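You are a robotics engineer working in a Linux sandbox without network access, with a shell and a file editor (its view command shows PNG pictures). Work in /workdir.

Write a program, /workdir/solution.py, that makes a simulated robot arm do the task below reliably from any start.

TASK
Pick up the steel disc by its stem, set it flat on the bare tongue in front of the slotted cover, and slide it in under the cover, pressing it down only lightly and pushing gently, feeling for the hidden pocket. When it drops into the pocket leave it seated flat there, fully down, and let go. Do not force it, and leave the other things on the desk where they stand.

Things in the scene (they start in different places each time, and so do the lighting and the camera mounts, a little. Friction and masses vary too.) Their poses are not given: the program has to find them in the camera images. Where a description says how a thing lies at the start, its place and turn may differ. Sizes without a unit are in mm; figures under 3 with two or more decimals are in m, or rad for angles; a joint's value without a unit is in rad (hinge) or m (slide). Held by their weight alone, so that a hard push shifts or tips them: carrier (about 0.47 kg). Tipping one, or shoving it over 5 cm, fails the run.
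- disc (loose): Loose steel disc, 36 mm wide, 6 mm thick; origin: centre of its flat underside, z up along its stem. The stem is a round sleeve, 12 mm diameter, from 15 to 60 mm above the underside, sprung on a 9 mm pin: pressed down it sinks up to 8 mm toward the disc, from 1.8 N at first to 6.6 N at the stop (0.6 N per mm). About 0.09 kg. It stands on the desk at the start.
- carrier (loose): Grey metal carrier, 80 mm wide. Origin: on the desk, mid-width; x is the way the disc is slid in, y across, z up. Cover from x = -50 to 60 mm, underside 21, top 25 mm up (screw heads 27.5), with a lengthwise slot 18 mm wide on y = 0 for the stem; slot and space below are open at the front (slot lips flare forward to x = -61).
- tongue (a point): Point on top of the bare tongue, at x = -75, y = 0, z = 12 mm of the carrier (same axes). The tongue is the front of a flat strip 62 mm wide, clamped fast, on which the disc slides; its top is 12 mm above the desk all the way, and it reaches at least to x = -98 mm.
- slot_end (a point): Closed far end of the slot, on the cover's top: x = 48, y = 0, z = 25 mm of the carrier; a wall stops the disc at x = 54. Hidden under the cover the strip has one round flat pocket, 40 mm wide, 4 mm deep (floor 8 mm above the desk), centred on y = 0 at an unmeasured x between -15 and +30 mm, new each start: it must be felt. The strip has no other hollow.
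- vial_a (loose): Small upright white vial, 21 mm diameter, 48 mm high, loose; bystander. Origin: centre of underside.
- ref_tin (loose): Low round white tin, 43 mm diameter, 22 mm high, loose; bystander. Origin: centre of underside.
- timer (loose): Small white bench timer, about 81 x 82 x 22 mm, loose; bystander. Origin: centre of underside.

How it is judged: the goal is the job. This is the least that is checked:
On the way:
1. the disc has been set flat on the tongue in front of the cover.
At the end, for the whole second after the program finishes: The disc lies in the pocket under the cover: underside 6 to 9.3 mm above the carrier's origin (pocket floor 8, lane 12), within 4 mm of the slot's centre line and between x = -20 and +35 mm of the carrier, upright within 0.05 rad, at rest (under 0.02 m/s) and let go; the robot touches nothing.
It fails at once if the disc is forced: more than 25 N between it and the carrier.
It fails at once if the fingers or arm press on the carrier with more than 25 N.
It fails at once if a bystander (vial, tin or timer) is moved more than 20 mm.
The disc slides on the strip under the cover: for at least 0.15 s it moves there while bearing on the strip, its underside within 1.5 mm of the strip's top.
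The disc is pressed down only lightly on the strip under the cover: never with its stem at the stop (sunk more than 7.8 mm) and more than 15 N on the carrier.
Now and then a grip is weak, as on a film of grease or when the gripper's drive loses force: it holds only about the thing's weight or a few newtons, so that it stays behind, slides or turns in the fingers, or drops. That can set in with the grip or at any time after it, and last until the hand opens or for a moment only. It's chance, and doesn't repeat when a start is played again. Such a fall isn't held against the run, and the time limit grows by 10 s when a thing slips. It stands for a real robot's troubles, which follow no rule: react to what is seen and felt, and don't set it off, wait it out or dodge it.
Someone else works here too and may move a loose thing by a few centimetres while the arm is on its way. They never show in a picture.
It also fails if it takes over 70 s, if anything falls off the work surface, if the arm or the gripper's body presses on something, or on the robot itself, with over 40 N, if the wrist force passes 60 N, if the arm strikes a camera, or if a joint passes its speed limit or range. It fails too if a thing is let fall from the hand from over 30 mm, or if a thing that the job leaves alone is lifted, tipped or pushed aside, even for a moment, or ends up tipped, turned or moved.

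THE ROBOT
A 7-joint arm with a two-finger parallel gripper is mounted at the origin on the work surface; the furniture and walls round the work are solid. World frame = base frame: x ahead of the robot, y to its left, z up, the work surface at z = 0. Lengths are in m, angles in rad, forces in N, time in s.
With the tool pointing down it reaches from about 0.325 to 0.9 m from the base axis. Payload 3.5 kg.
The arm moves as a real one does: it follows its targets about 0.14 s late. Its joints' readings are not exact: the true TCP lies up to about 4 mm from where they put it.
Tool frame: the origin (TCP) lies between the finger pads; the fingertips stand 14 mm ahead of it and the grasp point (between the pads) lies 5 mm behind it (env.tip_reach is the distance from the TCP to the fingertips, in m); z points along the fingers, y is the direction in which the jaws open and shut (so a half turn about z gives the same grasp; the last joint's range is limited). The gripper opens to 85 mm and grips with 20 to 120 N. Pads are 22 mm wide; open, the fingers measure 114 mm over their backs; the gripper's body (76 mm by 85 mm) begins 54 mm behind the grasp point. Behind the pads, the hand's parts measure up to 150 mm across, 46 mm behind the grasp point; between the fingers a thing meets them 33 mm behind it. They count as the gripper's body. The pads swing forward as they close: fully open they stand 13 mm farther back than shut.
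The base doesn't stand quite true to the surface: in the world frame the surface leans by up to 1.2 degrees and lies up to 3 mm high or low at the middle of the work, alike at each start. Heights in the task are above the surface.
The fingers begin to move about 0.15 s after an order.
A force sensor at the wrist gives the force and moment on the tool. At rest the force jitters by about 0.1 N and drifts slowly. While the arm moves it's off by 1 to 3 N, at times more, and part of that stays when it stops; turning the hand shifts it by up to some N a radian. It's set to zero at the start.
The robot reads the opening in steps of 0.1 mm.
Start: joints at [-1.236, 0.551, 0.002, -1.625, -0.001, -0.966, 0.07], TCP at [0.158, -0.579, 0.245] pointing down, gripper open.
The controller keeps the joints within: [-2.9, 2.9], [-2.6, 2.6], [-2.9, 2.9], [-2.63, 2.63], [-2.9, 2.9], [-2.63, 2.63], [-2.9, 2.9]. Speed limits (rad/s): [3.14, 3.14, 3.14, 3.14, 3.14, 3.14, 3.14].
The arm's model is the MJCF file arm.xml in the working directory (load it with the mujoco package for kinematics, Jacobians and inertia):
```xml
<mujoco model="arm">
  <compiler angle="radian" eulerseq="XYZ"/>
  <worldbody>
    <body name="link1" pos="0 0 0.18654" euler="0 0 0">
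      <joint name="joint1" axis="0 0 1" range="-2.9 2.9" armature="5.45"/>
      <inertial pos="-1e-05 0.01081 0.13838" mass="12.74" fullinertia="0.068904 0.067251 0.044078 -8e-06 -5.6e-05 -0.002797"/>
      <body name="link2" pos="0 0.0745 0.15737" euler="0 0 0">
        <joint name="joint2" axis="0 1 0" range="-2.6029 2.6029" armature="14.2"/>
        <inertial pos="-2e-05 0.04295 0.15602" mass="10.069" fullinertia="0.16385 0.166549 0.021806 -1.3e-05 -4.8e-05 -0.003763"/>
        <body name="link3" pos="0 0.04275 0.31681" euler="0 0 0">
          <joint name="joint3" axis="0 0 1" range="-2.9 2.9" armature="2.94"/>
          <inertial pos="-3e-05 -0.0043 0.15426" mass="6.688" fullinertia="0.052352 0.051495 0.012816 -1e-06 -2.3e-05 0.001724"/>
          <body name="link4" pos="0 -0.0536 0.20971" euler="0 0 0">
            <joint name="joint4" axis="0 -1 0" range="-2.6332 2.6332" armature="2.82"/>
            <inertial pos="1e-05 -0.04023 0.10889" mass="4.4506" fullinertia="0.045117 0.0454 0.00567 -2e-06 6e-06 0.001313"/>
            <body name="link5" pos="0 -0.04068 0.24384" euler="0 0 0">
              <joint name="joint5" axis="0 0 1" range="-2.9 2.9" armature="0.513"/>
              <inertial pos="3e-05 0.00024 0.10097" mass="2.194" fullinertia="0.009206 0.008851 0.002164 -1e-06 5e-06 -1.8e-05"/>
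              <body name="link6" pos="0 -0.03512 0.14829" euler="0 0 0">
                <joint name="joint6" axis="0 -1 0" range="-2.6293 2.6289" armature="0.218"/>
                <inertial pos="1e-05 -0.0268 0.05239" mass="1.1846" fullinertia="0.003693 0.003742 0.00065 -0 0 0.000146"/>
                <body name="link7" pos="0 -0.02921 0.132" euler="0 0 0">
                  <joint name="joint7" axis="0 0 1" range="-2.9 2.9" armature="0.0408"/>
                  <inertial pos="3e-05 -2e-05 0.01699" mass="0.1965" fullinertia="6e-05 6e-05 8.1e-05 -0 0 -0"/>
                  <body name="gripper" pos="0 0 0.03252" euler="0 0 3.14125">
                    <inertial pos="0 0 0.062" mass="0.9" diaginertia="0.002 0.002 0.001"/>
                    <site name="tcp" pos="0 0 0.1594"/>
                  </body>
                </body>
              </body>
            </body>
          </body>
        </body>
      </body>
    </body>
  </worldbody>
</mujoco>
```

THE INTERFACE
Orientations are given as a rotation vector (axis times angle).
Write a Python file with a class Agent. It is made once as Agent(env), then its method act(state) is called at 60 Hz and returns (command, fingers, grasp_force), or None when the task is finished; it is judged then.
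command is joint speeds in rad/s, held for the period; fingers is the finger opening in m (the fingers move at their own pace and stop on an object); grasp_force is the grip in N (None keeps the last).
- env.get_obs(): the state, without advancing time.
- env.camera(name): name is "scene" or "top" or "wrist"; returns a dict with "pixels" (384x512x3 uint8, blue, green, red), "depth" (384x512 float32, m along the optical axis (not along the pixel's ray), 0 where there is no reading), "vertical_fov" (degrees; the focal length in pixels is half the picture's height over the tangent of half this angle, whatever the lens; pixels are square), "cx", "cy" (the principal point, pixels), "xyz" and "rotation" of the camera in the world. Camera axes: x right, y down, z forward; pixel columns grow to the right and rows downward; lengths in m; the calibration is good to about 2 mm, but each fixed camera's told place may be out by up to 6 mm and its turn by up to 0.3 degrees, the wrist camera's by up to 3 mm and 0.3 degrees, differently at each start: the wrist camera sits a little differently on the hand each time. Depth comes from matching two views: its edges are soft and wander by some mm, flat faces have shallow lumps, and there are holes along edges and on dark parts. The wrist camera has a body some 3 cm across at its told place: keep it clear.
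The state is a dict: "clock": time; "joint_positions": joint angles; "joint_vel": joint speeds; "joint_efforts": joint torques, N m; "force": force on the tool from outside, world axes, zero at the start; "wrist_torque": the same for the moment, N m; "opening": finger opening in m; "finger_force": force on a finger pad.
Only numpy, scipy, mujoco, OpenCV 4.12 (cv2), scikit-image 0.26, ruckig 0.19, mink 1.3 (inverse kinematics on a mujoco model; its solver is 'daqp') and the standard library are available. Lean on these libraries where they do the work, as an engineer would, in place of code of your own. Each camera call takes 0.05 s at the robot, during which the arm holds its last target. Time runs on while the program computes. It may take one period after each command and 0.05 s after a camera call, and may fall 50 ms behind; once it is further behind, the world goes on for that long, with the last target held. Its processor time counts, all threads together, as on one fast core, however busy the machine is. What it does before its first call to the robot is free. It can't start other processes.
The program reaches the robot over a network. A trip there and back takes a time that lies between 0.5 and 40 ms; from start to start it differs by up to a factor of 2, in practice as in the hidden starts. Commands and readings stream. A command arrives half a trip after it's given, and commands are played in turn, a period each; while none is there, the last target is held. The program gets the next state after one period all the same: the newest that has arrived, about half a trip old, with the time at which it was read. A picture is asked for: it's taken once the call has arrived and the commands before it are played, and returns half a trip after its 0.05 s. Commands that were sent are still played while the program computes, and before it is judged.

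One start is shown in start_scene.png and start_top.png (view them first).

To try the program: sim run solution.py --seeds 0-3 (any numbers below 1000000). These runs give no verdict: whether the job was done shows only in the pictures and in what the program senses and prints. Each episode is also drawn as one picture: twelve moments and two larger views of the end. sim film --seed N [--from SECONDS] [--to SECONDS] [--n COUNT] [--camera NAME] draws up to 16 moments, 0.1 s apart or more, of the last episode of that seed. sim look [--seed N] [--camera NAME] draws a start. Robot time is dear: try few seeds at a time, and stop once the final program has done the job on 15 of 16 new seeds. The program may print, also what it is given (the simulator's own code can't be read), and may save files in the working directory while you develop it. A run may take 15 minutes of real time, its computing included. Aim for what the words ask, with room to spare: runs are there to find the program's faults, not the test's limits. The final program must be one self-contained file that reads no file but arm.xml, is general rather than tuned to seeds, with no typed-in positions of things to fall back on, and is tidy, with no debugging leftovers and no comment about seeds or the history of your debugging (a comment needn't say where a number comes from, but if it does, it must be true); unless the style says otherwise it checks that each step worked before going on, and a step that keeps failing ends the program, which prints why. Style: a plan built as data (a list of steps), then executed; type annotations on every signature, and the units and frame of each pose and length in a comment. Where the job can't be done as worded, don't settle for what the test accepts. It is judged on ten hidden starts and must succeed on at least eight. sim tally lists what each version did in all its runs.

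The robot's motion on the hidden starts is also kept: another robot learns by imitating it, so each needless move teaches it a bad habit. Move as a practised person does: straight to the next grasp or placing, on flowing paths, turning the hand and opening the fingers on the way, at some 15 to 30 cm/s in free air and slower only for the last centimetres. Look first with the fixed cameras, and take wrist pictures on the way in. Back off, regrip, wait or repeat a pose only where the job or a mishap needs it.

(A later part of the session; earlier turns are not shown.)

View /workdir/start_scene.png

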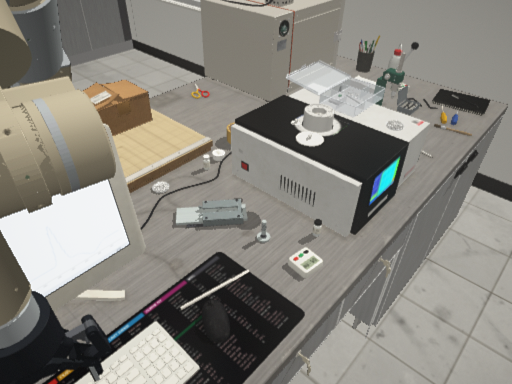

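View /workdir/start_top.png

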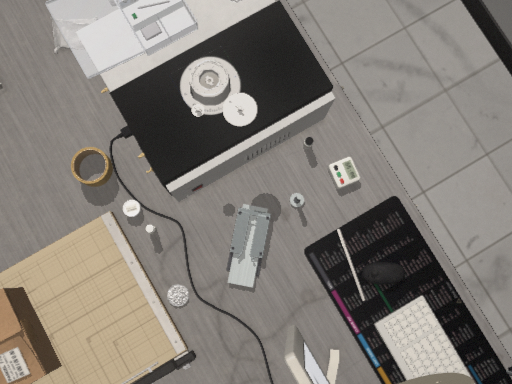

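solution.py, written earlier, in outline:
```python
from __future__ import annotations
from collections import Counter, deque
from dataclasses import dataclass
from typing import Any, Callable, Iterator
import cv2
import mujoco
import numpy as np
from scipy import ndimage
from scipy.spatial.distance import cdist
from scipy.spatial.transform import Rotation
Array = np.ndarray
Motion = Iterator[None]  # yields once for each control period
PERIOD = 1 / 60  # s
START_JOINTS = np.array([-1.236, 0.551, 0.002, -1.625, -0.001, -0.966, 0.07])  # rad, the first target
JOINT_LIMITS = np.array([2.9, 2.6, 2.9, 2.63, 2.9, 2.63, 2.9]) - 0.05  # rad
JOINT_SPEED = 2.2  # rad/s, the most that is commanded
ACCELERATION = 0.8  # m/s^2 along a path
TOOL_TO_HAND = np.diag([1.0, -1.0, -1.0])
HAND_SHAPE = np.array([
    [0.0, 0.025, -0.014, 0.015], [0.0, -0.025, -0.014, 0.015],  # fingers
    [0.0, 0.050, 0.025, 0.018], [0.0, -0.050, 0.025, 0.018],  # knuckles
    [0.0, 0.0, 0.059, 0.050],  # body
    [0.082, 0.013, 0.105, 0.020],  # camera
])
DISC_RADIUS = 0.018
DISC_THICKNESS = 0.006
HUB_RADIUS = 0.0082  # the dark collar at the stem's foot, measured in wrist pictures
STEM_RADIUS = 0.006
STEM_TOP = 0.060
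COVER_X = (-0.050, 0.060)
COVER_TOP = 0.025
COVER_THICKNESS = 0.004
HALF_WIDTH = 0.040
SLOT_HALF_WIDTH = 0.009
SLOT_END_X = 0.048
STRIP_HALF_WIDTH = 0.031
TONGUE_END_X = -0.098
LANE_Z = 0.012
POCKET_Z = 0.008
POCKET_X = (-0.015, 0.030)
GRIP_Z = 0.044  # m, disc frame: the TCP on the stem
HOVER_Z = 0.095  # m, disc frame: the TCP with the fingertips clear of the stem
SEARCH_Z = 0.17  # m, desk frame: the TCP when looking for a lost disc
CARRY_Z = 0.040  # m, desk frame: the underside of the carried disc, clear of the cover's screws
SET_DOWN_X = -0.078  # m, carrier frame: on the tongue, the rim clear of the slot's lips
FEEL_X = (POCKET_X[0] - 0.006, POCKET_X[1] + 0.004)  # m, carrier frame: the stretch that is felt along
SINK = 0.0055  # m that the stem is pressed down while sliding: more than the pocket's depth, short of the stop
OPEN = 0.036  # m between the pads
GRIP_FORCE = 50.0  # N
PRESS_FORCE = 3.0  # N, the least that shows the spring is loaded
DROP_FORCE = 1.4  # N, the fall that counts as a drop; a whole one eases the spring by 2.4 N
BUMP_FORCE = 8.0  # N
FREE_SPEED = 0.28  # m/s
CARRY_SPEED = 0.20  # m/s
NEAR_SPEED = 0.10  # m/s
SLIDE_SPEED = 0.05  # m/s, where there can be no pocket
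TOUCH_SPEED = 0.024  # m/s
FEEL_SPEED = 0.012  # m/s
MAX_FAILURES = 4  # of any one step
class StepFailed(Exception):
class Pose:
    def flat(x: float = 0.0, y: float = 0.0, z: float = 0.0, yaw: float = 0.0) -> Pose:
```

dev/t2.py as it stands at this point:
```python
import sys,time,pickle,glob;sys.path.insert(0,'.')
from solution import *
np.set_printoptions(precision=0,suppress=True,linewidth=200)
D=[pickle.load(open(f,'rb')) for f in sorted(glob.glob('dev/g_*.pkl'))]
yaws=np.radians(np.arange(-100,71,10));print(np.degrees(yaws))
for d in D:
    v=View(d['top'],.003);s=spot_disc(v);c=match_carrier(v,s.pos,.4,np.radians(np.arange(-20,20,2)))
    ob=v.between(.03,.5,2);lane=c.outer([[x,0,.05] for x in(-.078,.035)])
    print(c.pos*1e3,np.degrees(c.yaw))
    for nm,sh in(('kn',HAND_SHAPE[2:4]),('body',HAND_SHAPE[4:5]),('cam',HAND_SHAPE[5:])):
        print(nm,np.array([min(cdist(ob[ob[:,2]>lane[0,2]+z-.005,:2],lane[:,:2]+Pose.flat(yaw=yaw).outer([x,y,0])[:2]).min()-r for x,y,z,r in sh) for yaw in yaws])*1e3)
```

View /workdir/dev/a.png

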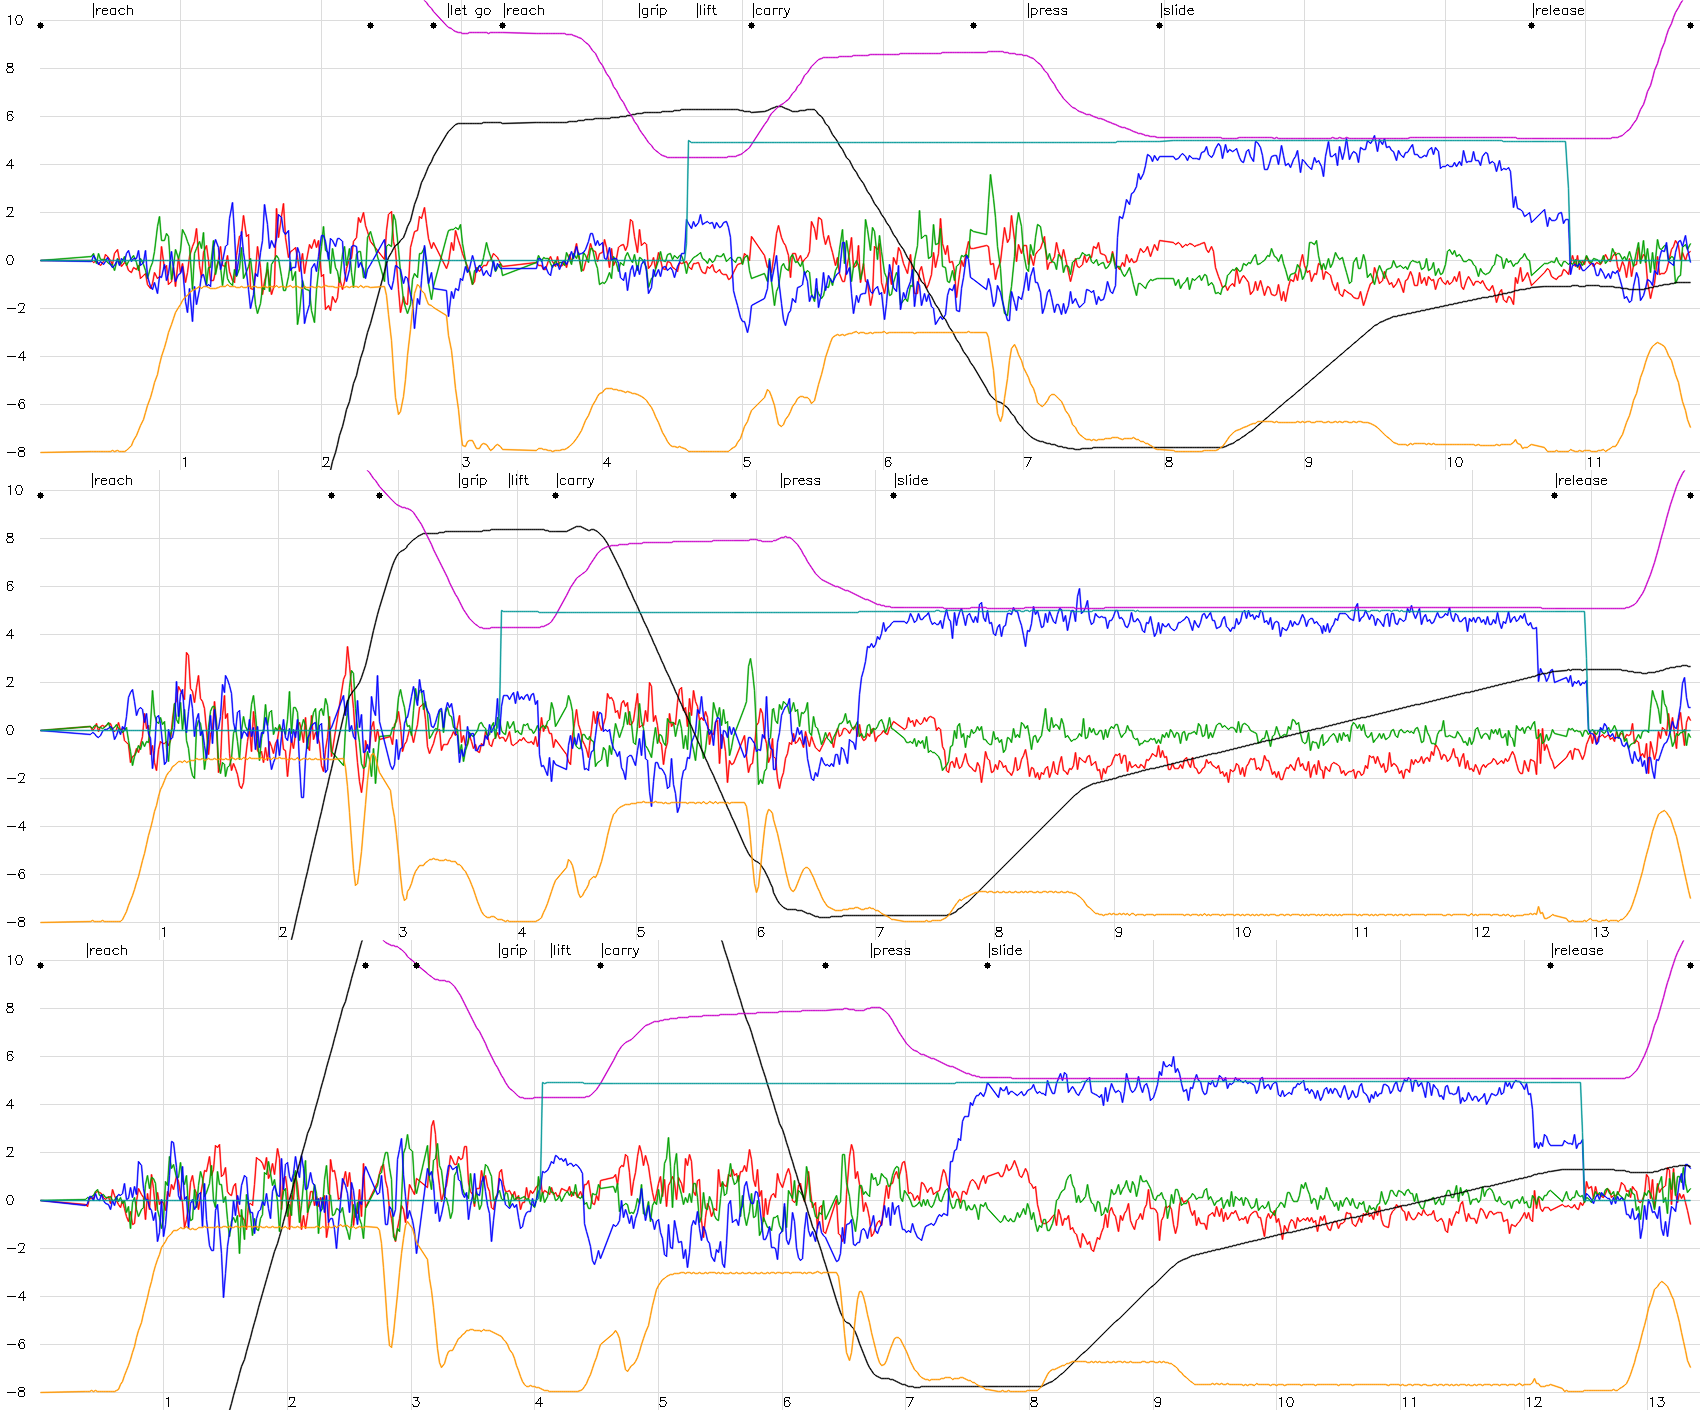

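```bash
cd /workdir; cat > dev/t4.py <<'E'
import sys,time,pickle,glob;sys.path.insert(0,'.')
from solution import *
np.set_printoptions(precision=2,suppress=True,linewidth=200)
rows=[]
for f in sorted(glob.glob('dev/r_*.pkl')):
    L,P,M=pickle.load(open(f,'rb'));M=Pose(*M);c=Pose(*L[-1]['car']);r=[]
    for p in P[-3:-1]+[P[3]]:
        v=View(p,.0008);k=fit_carrier(v,c);im=cv2.resize(p['pixels'],None,fx=4,fy=4,interpolation=cv2.INTER_CUBIC)
        if p is P[3]:
            r.append(cv2.resize(p['pixels'],(640,480)));continue
        s=v.camera.inner(k.outer(COVER_EDGES[0]));uv=(s[:,:2]/s[:,2:]*v.focal+v.centre+.5)*4-.5
        for a in uv: cv2.circle(im,tuple((a*16).astype(int)),24,(0,0,255),-1,cv2.LINE_AA,4)
        m=uv.mean(0).astype(int);r.append(cv2.resize(cv2.getRectSubPix(im,(960,800),tuple(m.astype(float))),(576,480),interpolation=cv2.INTER_AREA))
    rows.append(np.hstack(r))
cv2.imwrite('dev/b.png',np.vstack(rows))
E
python dev/t4.py
```

View /workdir/dev/b.png

View /workdir/pics/film_16_5.png

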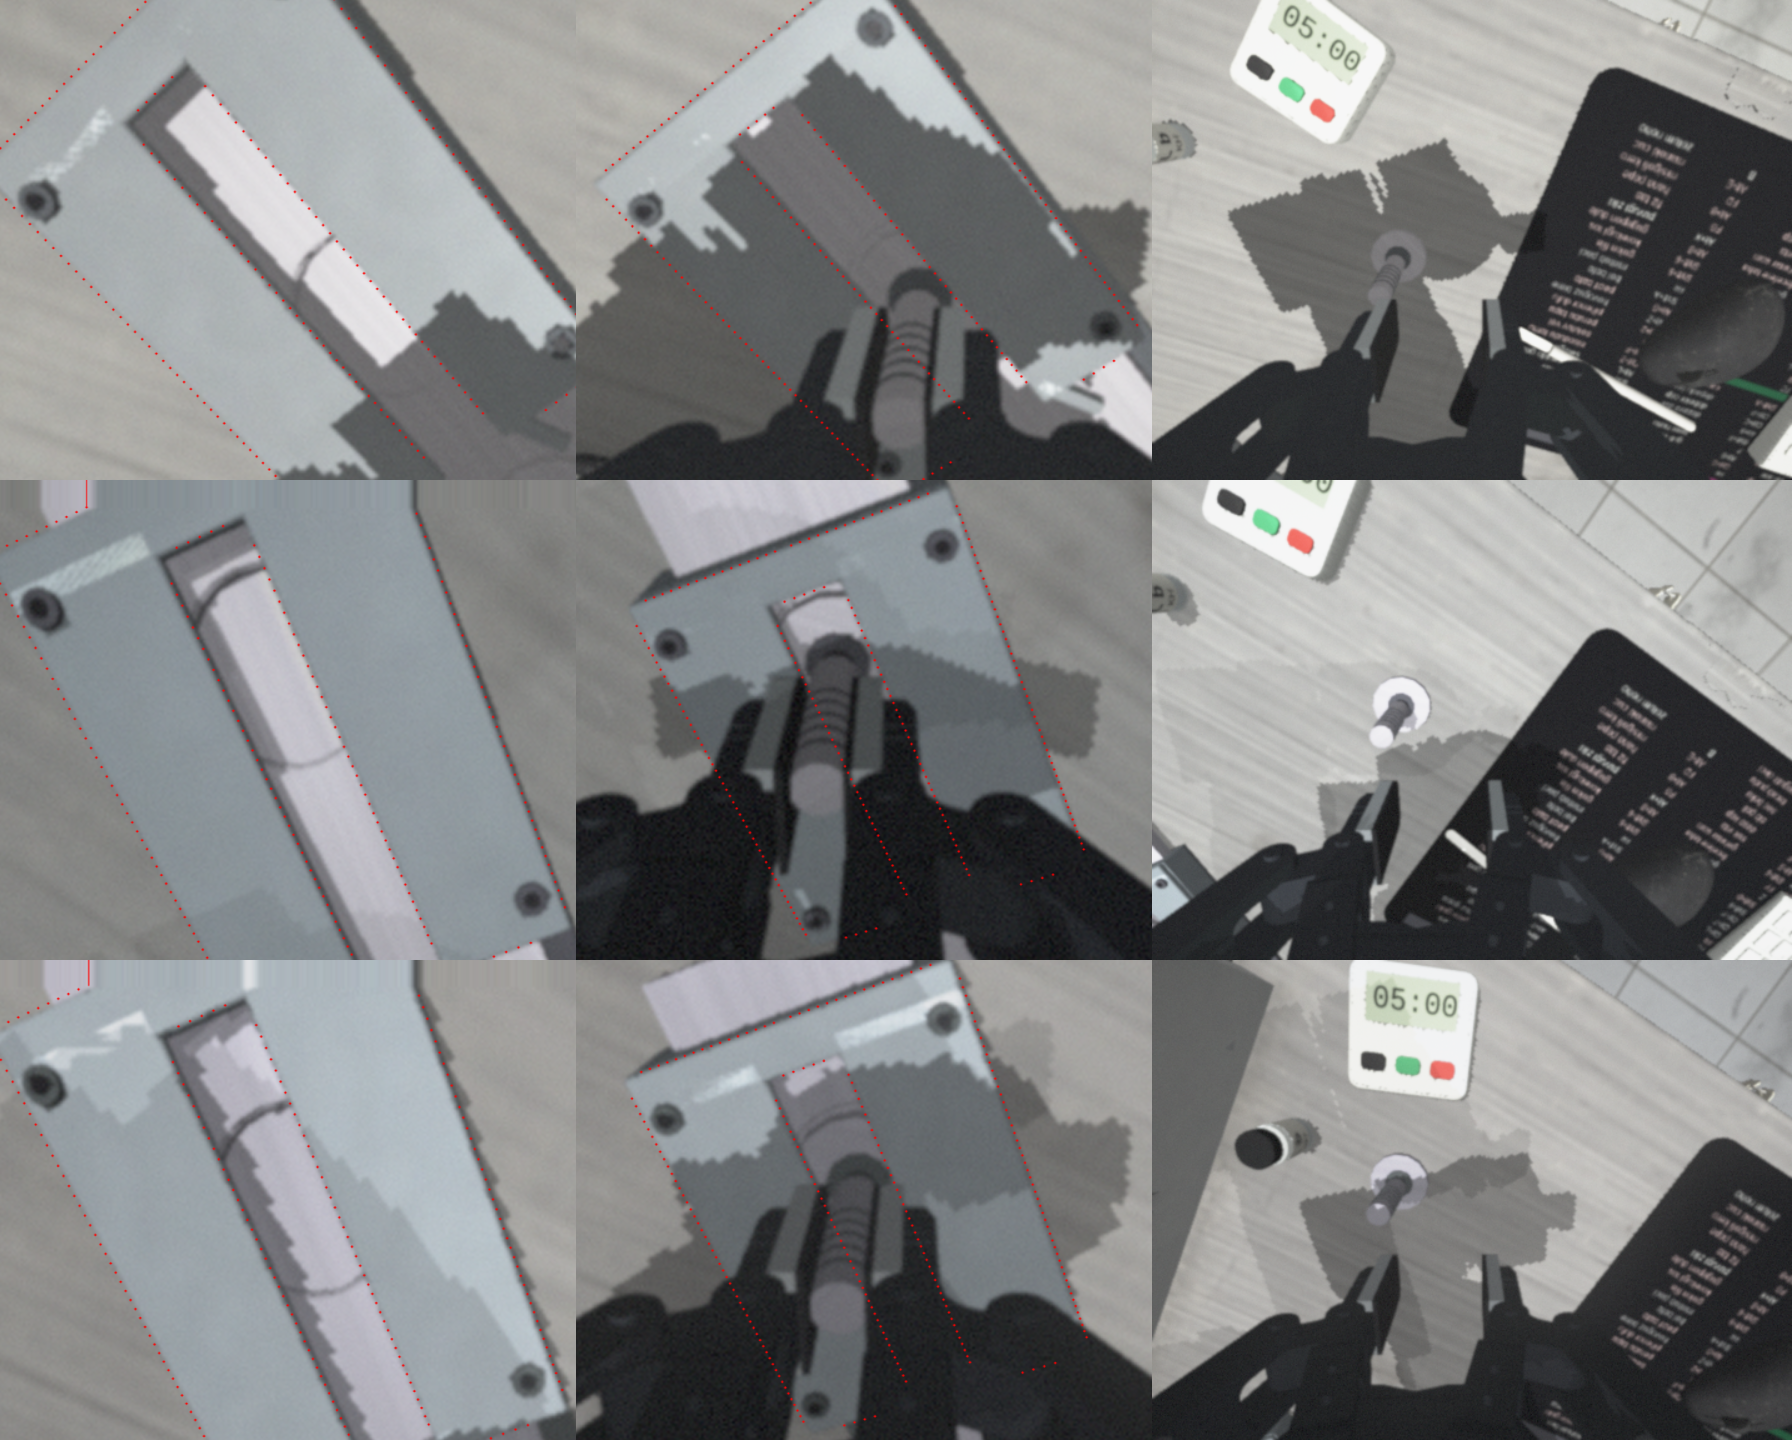

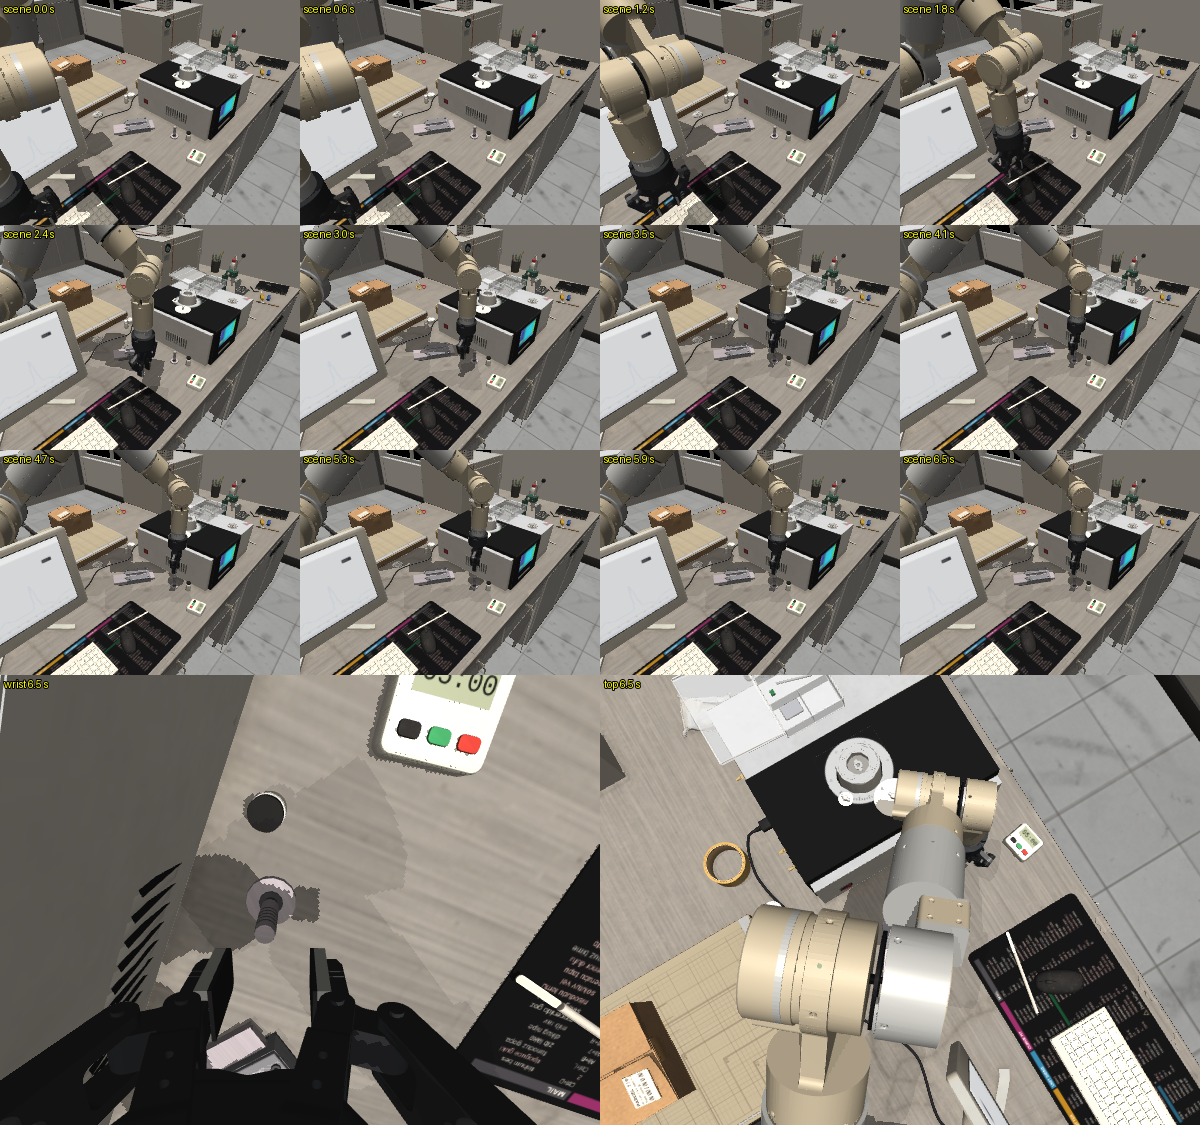

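```bash
cd /workdir; cat > dev/t5.py <<'E'
import sys,time,pickle,glob;sys.path.insert(0,'.')
from solution import *
np.set_printoptions(precision=2,suppress=True,linewidth=200)
for f in sorted(glob.glob('dev/r_*.pkl'))+sorted(glob.glob('dev/old/r_*.pkl')):
    L,P,M=pickle.load(open(f,'rb'));M=Pose(*M);c=Pose(*L[-1]['car']);print(f);T=np.array([l['clock'] for l in L])
    for p in P[2:]:
        v=View(p,.0008);k=match_carrier(v,c.pos,.07,c.yaw+np.radians([-3,0,3]));k=k and fit_carrier(v,k)
        if not k: continue
        h=v.camera@M.inverse();l=L[np.searchsorted(T,p['t'])]
        print('%-8s'%p['step'],'hand',c.inner(h.pos)*1e3,'car',c.inner(k.pos)*1e3,'yaw %.2f'%np.degrees(k.yaw-c.yaw),'up',k.up[:2]*1e3,'q',l['joint_positions']*1e3)
# hand shape
L,P,M=pickle.load(open(sorted(glob.glob('dev/r_*.pkl'))[0],'rb'));M=Pose(*M)
for p in (P[1],P[3],P[-3]):
    v=View(p,.002);h=v.camera@M.inverse();q=h.inner(v.between(0.03,.5))*1e3;q=q[(abs(q[:,0])<45)&(abs(q[:,1])<100)]
    print([(z,*np.percentile(q[abs(q[:,2]-z)<3,1],[.5,99.5]).round().tolist(),np.percentile(q[abs(q[:,2]-z)<3,0],99).round().item()) for z in range(0,60,8) if (abs(q[:,2]-z)<3).sum()>5])
# instrument face
n=np.array([.866,.5])
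for f in sorted(glob.glob('dev/g_*.pkl')):
    d=pickle.load(open(f,'rb'))
    for nm in('top','scene'):
        q=View(d[nm],.003).between(.03,.2);t=q[:,:2]@[-.5,.866];s=q[:,:2]@n;m=(t>-.52)&(t<-.25)&(s>.52)&(s<.59)
        q,s=q[m],s[m];print(nm,np.array([np.percentile(s[(q[:,2]>z)&(q[:,2]<z+.03)],[1,50]) for z in(.06,.1,.15)]).ravel()*1e3,end=' ')
    print()
E
python dev/t5.py
```

```text
dev/r_213768295.pkl
carry    hand [-46.98 -56.98  86.56] car [-1.16  0.66 -0.08] yaw 0.01 up [-19.71  12.99] q [  -30.16   629.46     1.2  -2094.27   -41.66  -404.84   656.7 ]
press    hand [-78.2   -2.17  51.14] car [-0.64  1.85  0.29] yaw 0.17 up [-19.61  10.79] q [  100.47   678.13     1.31 -2210.     -69.89  -234.49   816.21]
slide    hand [-11.38   0.11  50.74] car [-0.12  0.55  0.08] yaw 0.09 up [-20.48  12.71] q [   88.83   724.29     2.04 -2027.86   -38.19  -370.76   772.32]
release  hand [ -9.72  -0.8  111.61] car [ 0. -0.  0.] yaw 0.00 up [-20.22  12.68] q [   89.49   610.48     1.07 -2008.24   -28.73  -498.57   763.36]
dev/r_213769042.pkl
carry    hand [-40.54 -54.25  78.93] car [-0.82  1.75  0.01] yaw 0.15 up [-17.85  13.67] q [ -128.82   654.65     1.15 -2061.75   -36.13  -405.45   291.25]
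press    hand [-77.37  -0.5   51.08] car [0.15 2.7  0.4 ] yaw 0.12 up [-18.28  12.13] q [  -10.47   679.46     1.48 -2197.54   -60.87  -245.8    434.73]
slide    hand [24.59  1.6  50.76] car [-0.12  0.41  0.33] yaw 0.26 up [-18.51  13.94] q [   -8.96   755.73     1.79 -1920.32   -30.96  -446.94   405.02]
release  hand [ 26.18   0.78 111.68] car [ 0.  0. -0.] yaw -0.00 up [-18.41  14.4 ] q [   -8.16   650.63     1.05 -1901.54   -24.8   -565.42   399.41]
dev/r_213769129.pkl
carry    hand [-31.08 -33.6   79.17] car [-0.98  1.08 -0.05] yaw -0.01 up [-18.61  12.9 ] q [   31.58   643.44     1.13 -2125.29   -36.58  -355.73   611.03]
press    hand [-77.74  -1.23  50.89] car [-0.55  2.64  0.23] yaw -0.00 up [-19.22  11.32] q [  141.21   679.1      1.31 -2253.23   -87.39  -192.28   787.56]
slide    hand [12.15  0.31 50.49] car [-0.3   0.58  0.01] yaw -0.09 up [-19.36  13.77] q [   83.31   735.97     1.8  -2013.46   -39.07  -373.61   680.28]
release  hand [ 13.85  -0.21 111.34] car [-0.  0. -0.] yaw -0.00 up [-19.08  13.56] q [   83.72   622.99     1.1  -1995.14   -29.55  -499.52   671.01]
dev/old/r_213399107.pkl
reach    hand [ -45.08 -142.68  105.23] car [-1.87 -1.03 -0.83] yaw 0.06 up [-11.07  22.21] q [ -312.11   592.84     1.85 -2075.32   -19.68  -458.07  -278.8 ]
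carry    hand [ -19.84 -115.47   58.72] car [-1.06 -1.48 -0.6 ] yaw 0.16 up [-12.67  16.69] q [ -230.29   704.07     1.65 -2055.54   -57.77  -368.01  -279.6 ]
carry    hand [-41.93 -75.23  81.17] car [-0.9  -1.22 -0.38] yaw -0.06 up [-11.68  16.89] q [ -162.11   631.25     1.42 -2128.34   -51.63  -368.6   -214.94]
carry    hand [-63.42 -23.55  81.82] car [-0.42 -0.63 -0.1 ] yaw -0.17 up [-17.16  13.06] q [  -50.86   606.82     1.32 -2210.48   -61.38  -311.54   -93.95]
set down hand [-76.44  -3.71  50.38] car [-0. -0. -0.] yaw -0.00 up [-17.11  12.28] q [   -3.33   668.7      1.69 -2267.66   -76.49  -187.48   -30.85]
slide    hand [35.01 -4.23 50.1 ] car [34.34 -1.68  0.03] yaw -0.12 up [-17.52  14.08] q [   -7.53   744.37     1.74 -1966.21   -33.83  -412.21   -78.29]
release  hand [ 34.58  -4.72 110.07] car [34.81 -2.21 -0.09] yaw -0.14 up [-17.52  14.55] q [   -6.4    635.05     1.28 -1949.89   -26.89  -537.04   -85.14]
dev/old/r_213399196.pkl
reach    hand [  74.77 -152.97  100.85] car [-2.06 -4.57 -0.33] yaw 0.36 up [-16.74  13.62] q [ -234.61   687.2      1.08 -1844.33   -17.49  -596.87    38.12]
carry    hand [ -6.48 -45.39  79.7 ] car [-0.69 -2.34 -0.03] yaw -0.07 up [-18.64  10.47] q [  -12.05   652.42     1.26 -2060.66   -29.04  -414.96   174.76]
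carry    hand [-52.53 -15.95  79.76] car [-0.72 -0.96  0.12] yaw -0.20 up [-19.08   9.36] q [   76.02   620.22     1.19 -2169.51   -38.4   -337.8    273.  ]
set down hand [-76.97  -0.94  50.87] car [0.   0.   0.01] yaw -0.00 up [-19.44   8.72] q [  130.47   669.5      1.43 -2243.     -62.33  -211.01   350.54]
slide    hand [34.23 -0.26 50.31] car [10.23 -1.19 -0.26] yaw -0.03 up [-19.06  10.88] q [   57.19   745.9      1.74 -1949.75   -27.23  -425.39   242.25]
release  hand [ 33.89  -0.32 110.28] car [10.44 -1.53  0.08] yaw -0.27 up [-19.1   11.26] q [   58.79   637.84     1.49 -1933.53   -21.86  -548.77   236.97]
dev/old/r_213400887.pkl
reach    hand [  40.86 -187.58  122.07] car [-2.57  0.01 -2.44] yaw 0.11 up [-9.65 25.94] q [ -405.26   656.77     2.57 -1824.3     -5.44  -647.08    -9.31]
reach    hand [  98.15 -118.43  101.73] car [-1.86 -1.81 -1.69] yaw 0.04 up [-15.79  21.01] q [ -269.65   740.31     1.03 -1711.     -18.21  -673.8    -32.38]
carry    hand [  8.5  -33.91  81.21] car [-0.46 -1.26 -0.62] yaw 0.05 up [-18.29  18.14] q [ -111.23   687.04     1.44 -1961.47   -30.01  -474.67  -195.22]
carry    hand [-50.74 -12.09  81.62] car [-0.11 -0.68 -0.24] yaw 0.15 up [-18.83  16.8 ] q [  -46.4    636.26     1.18 -2119.64   -42.47  -366.61  -246.1 ]
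set down hand [-75.7   -1.58  50.45] car [-0.  0.  0.] yaw -0.00 up [-19.59  15.38] q [   -7.48   684.34     1.38 -2205.37   -78.06  -232.61  -243.67]
slide    hand [34.51 -0.78 50.21] car [ 5.99 -1.35 -0.45] yaw -0.29 up [-19.31  17.6 ] q [  -53.05   764.78     1.68 -1904.74   -36.22  -450.43  -331.57]
release  hand [ 34.13  -1.01 110.14] car [ 6.33 -1.94 -0.56] yaw -0.41 up [-18.89  18.18] q [  -51.33   659.83     1.49 -1889.62   -29.66  -569.59  -337.87]
[(0, -87.0, 74.0, 8.0), (8, -81.0, 70.0, 11.0), (16, -91.0, 80.0, 11.0), (24, -91.0, 89.0, 11.0), (32, -77.0, 83.0, 11.0), (40, -86.0, 76.0, 12.0), (48, -78.0, 71.0, 13.0), (56, -72.0, 69.0, 14.0)]
[(0, -60.0, 61.0, 11.0), (8, -44.0, 75.0, 11.0), (16, -53.0, 78.0, 11.0), (24, -68.0, 79.0, 11.0), (32, -72.0, 71.0, 13.0), (40, -52.0, 64.0, 13.0), (48, -57.0, 57.0, 13.0), (56, -62.0, 62.0, 17.0)]
[(0, -45.0, 56.0, 11.0), (8, -35.0, 64.0, 11.0), (16, -36.0, 72.0, 11.0), (24, -60.0, 61.0, 11.0), (32, -59.0, 78.0, 13.0), (40, -45.0, 64.0, 13.0), (48, -52.0, 64.0, 14.0), (56, -52.0, 59.0, 17.0)]
top [551.46 554.74 552.22 554.91 552.1  557.55] scene [552.14 557.23 554.46 558.91 554.38 559.47] 
top [557.5  561.71 558.36 561.46 559.7  569.08] scene [553.98 559.59 554.95 558.89 553.22 560.09] 
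top [553.66 555.7  552.9  555.18 552.51 559.66] scene [557.63 562.05 557.4  562.39 557.74 563.57] 
top [556.01 561.25 556.24 560.76 557.89 568.33] scene [552.85 558.55 554.3  558.24 551.86 557.78] 
top [553.67 556.42 553.8  556.46 553.67 564.65] scene [553.43 557.16 552.5  557.52 553.01 558.72] 
top [553.74 557.6  554.47 559.14 554.69 567.52] scene [553.68 558.1  553.47 557.77 553.82 557.7 ] 
top [546.43 552.53 549.5  552.9  551.62 564.58] scene [546.57 551.09 547.72 551.52 547.18 551.12] 
top [554.66 558.   554.73 558.37 555.72 566.22] scene [548.76 553.65 549.27 554.23 550.28 555.93]
```

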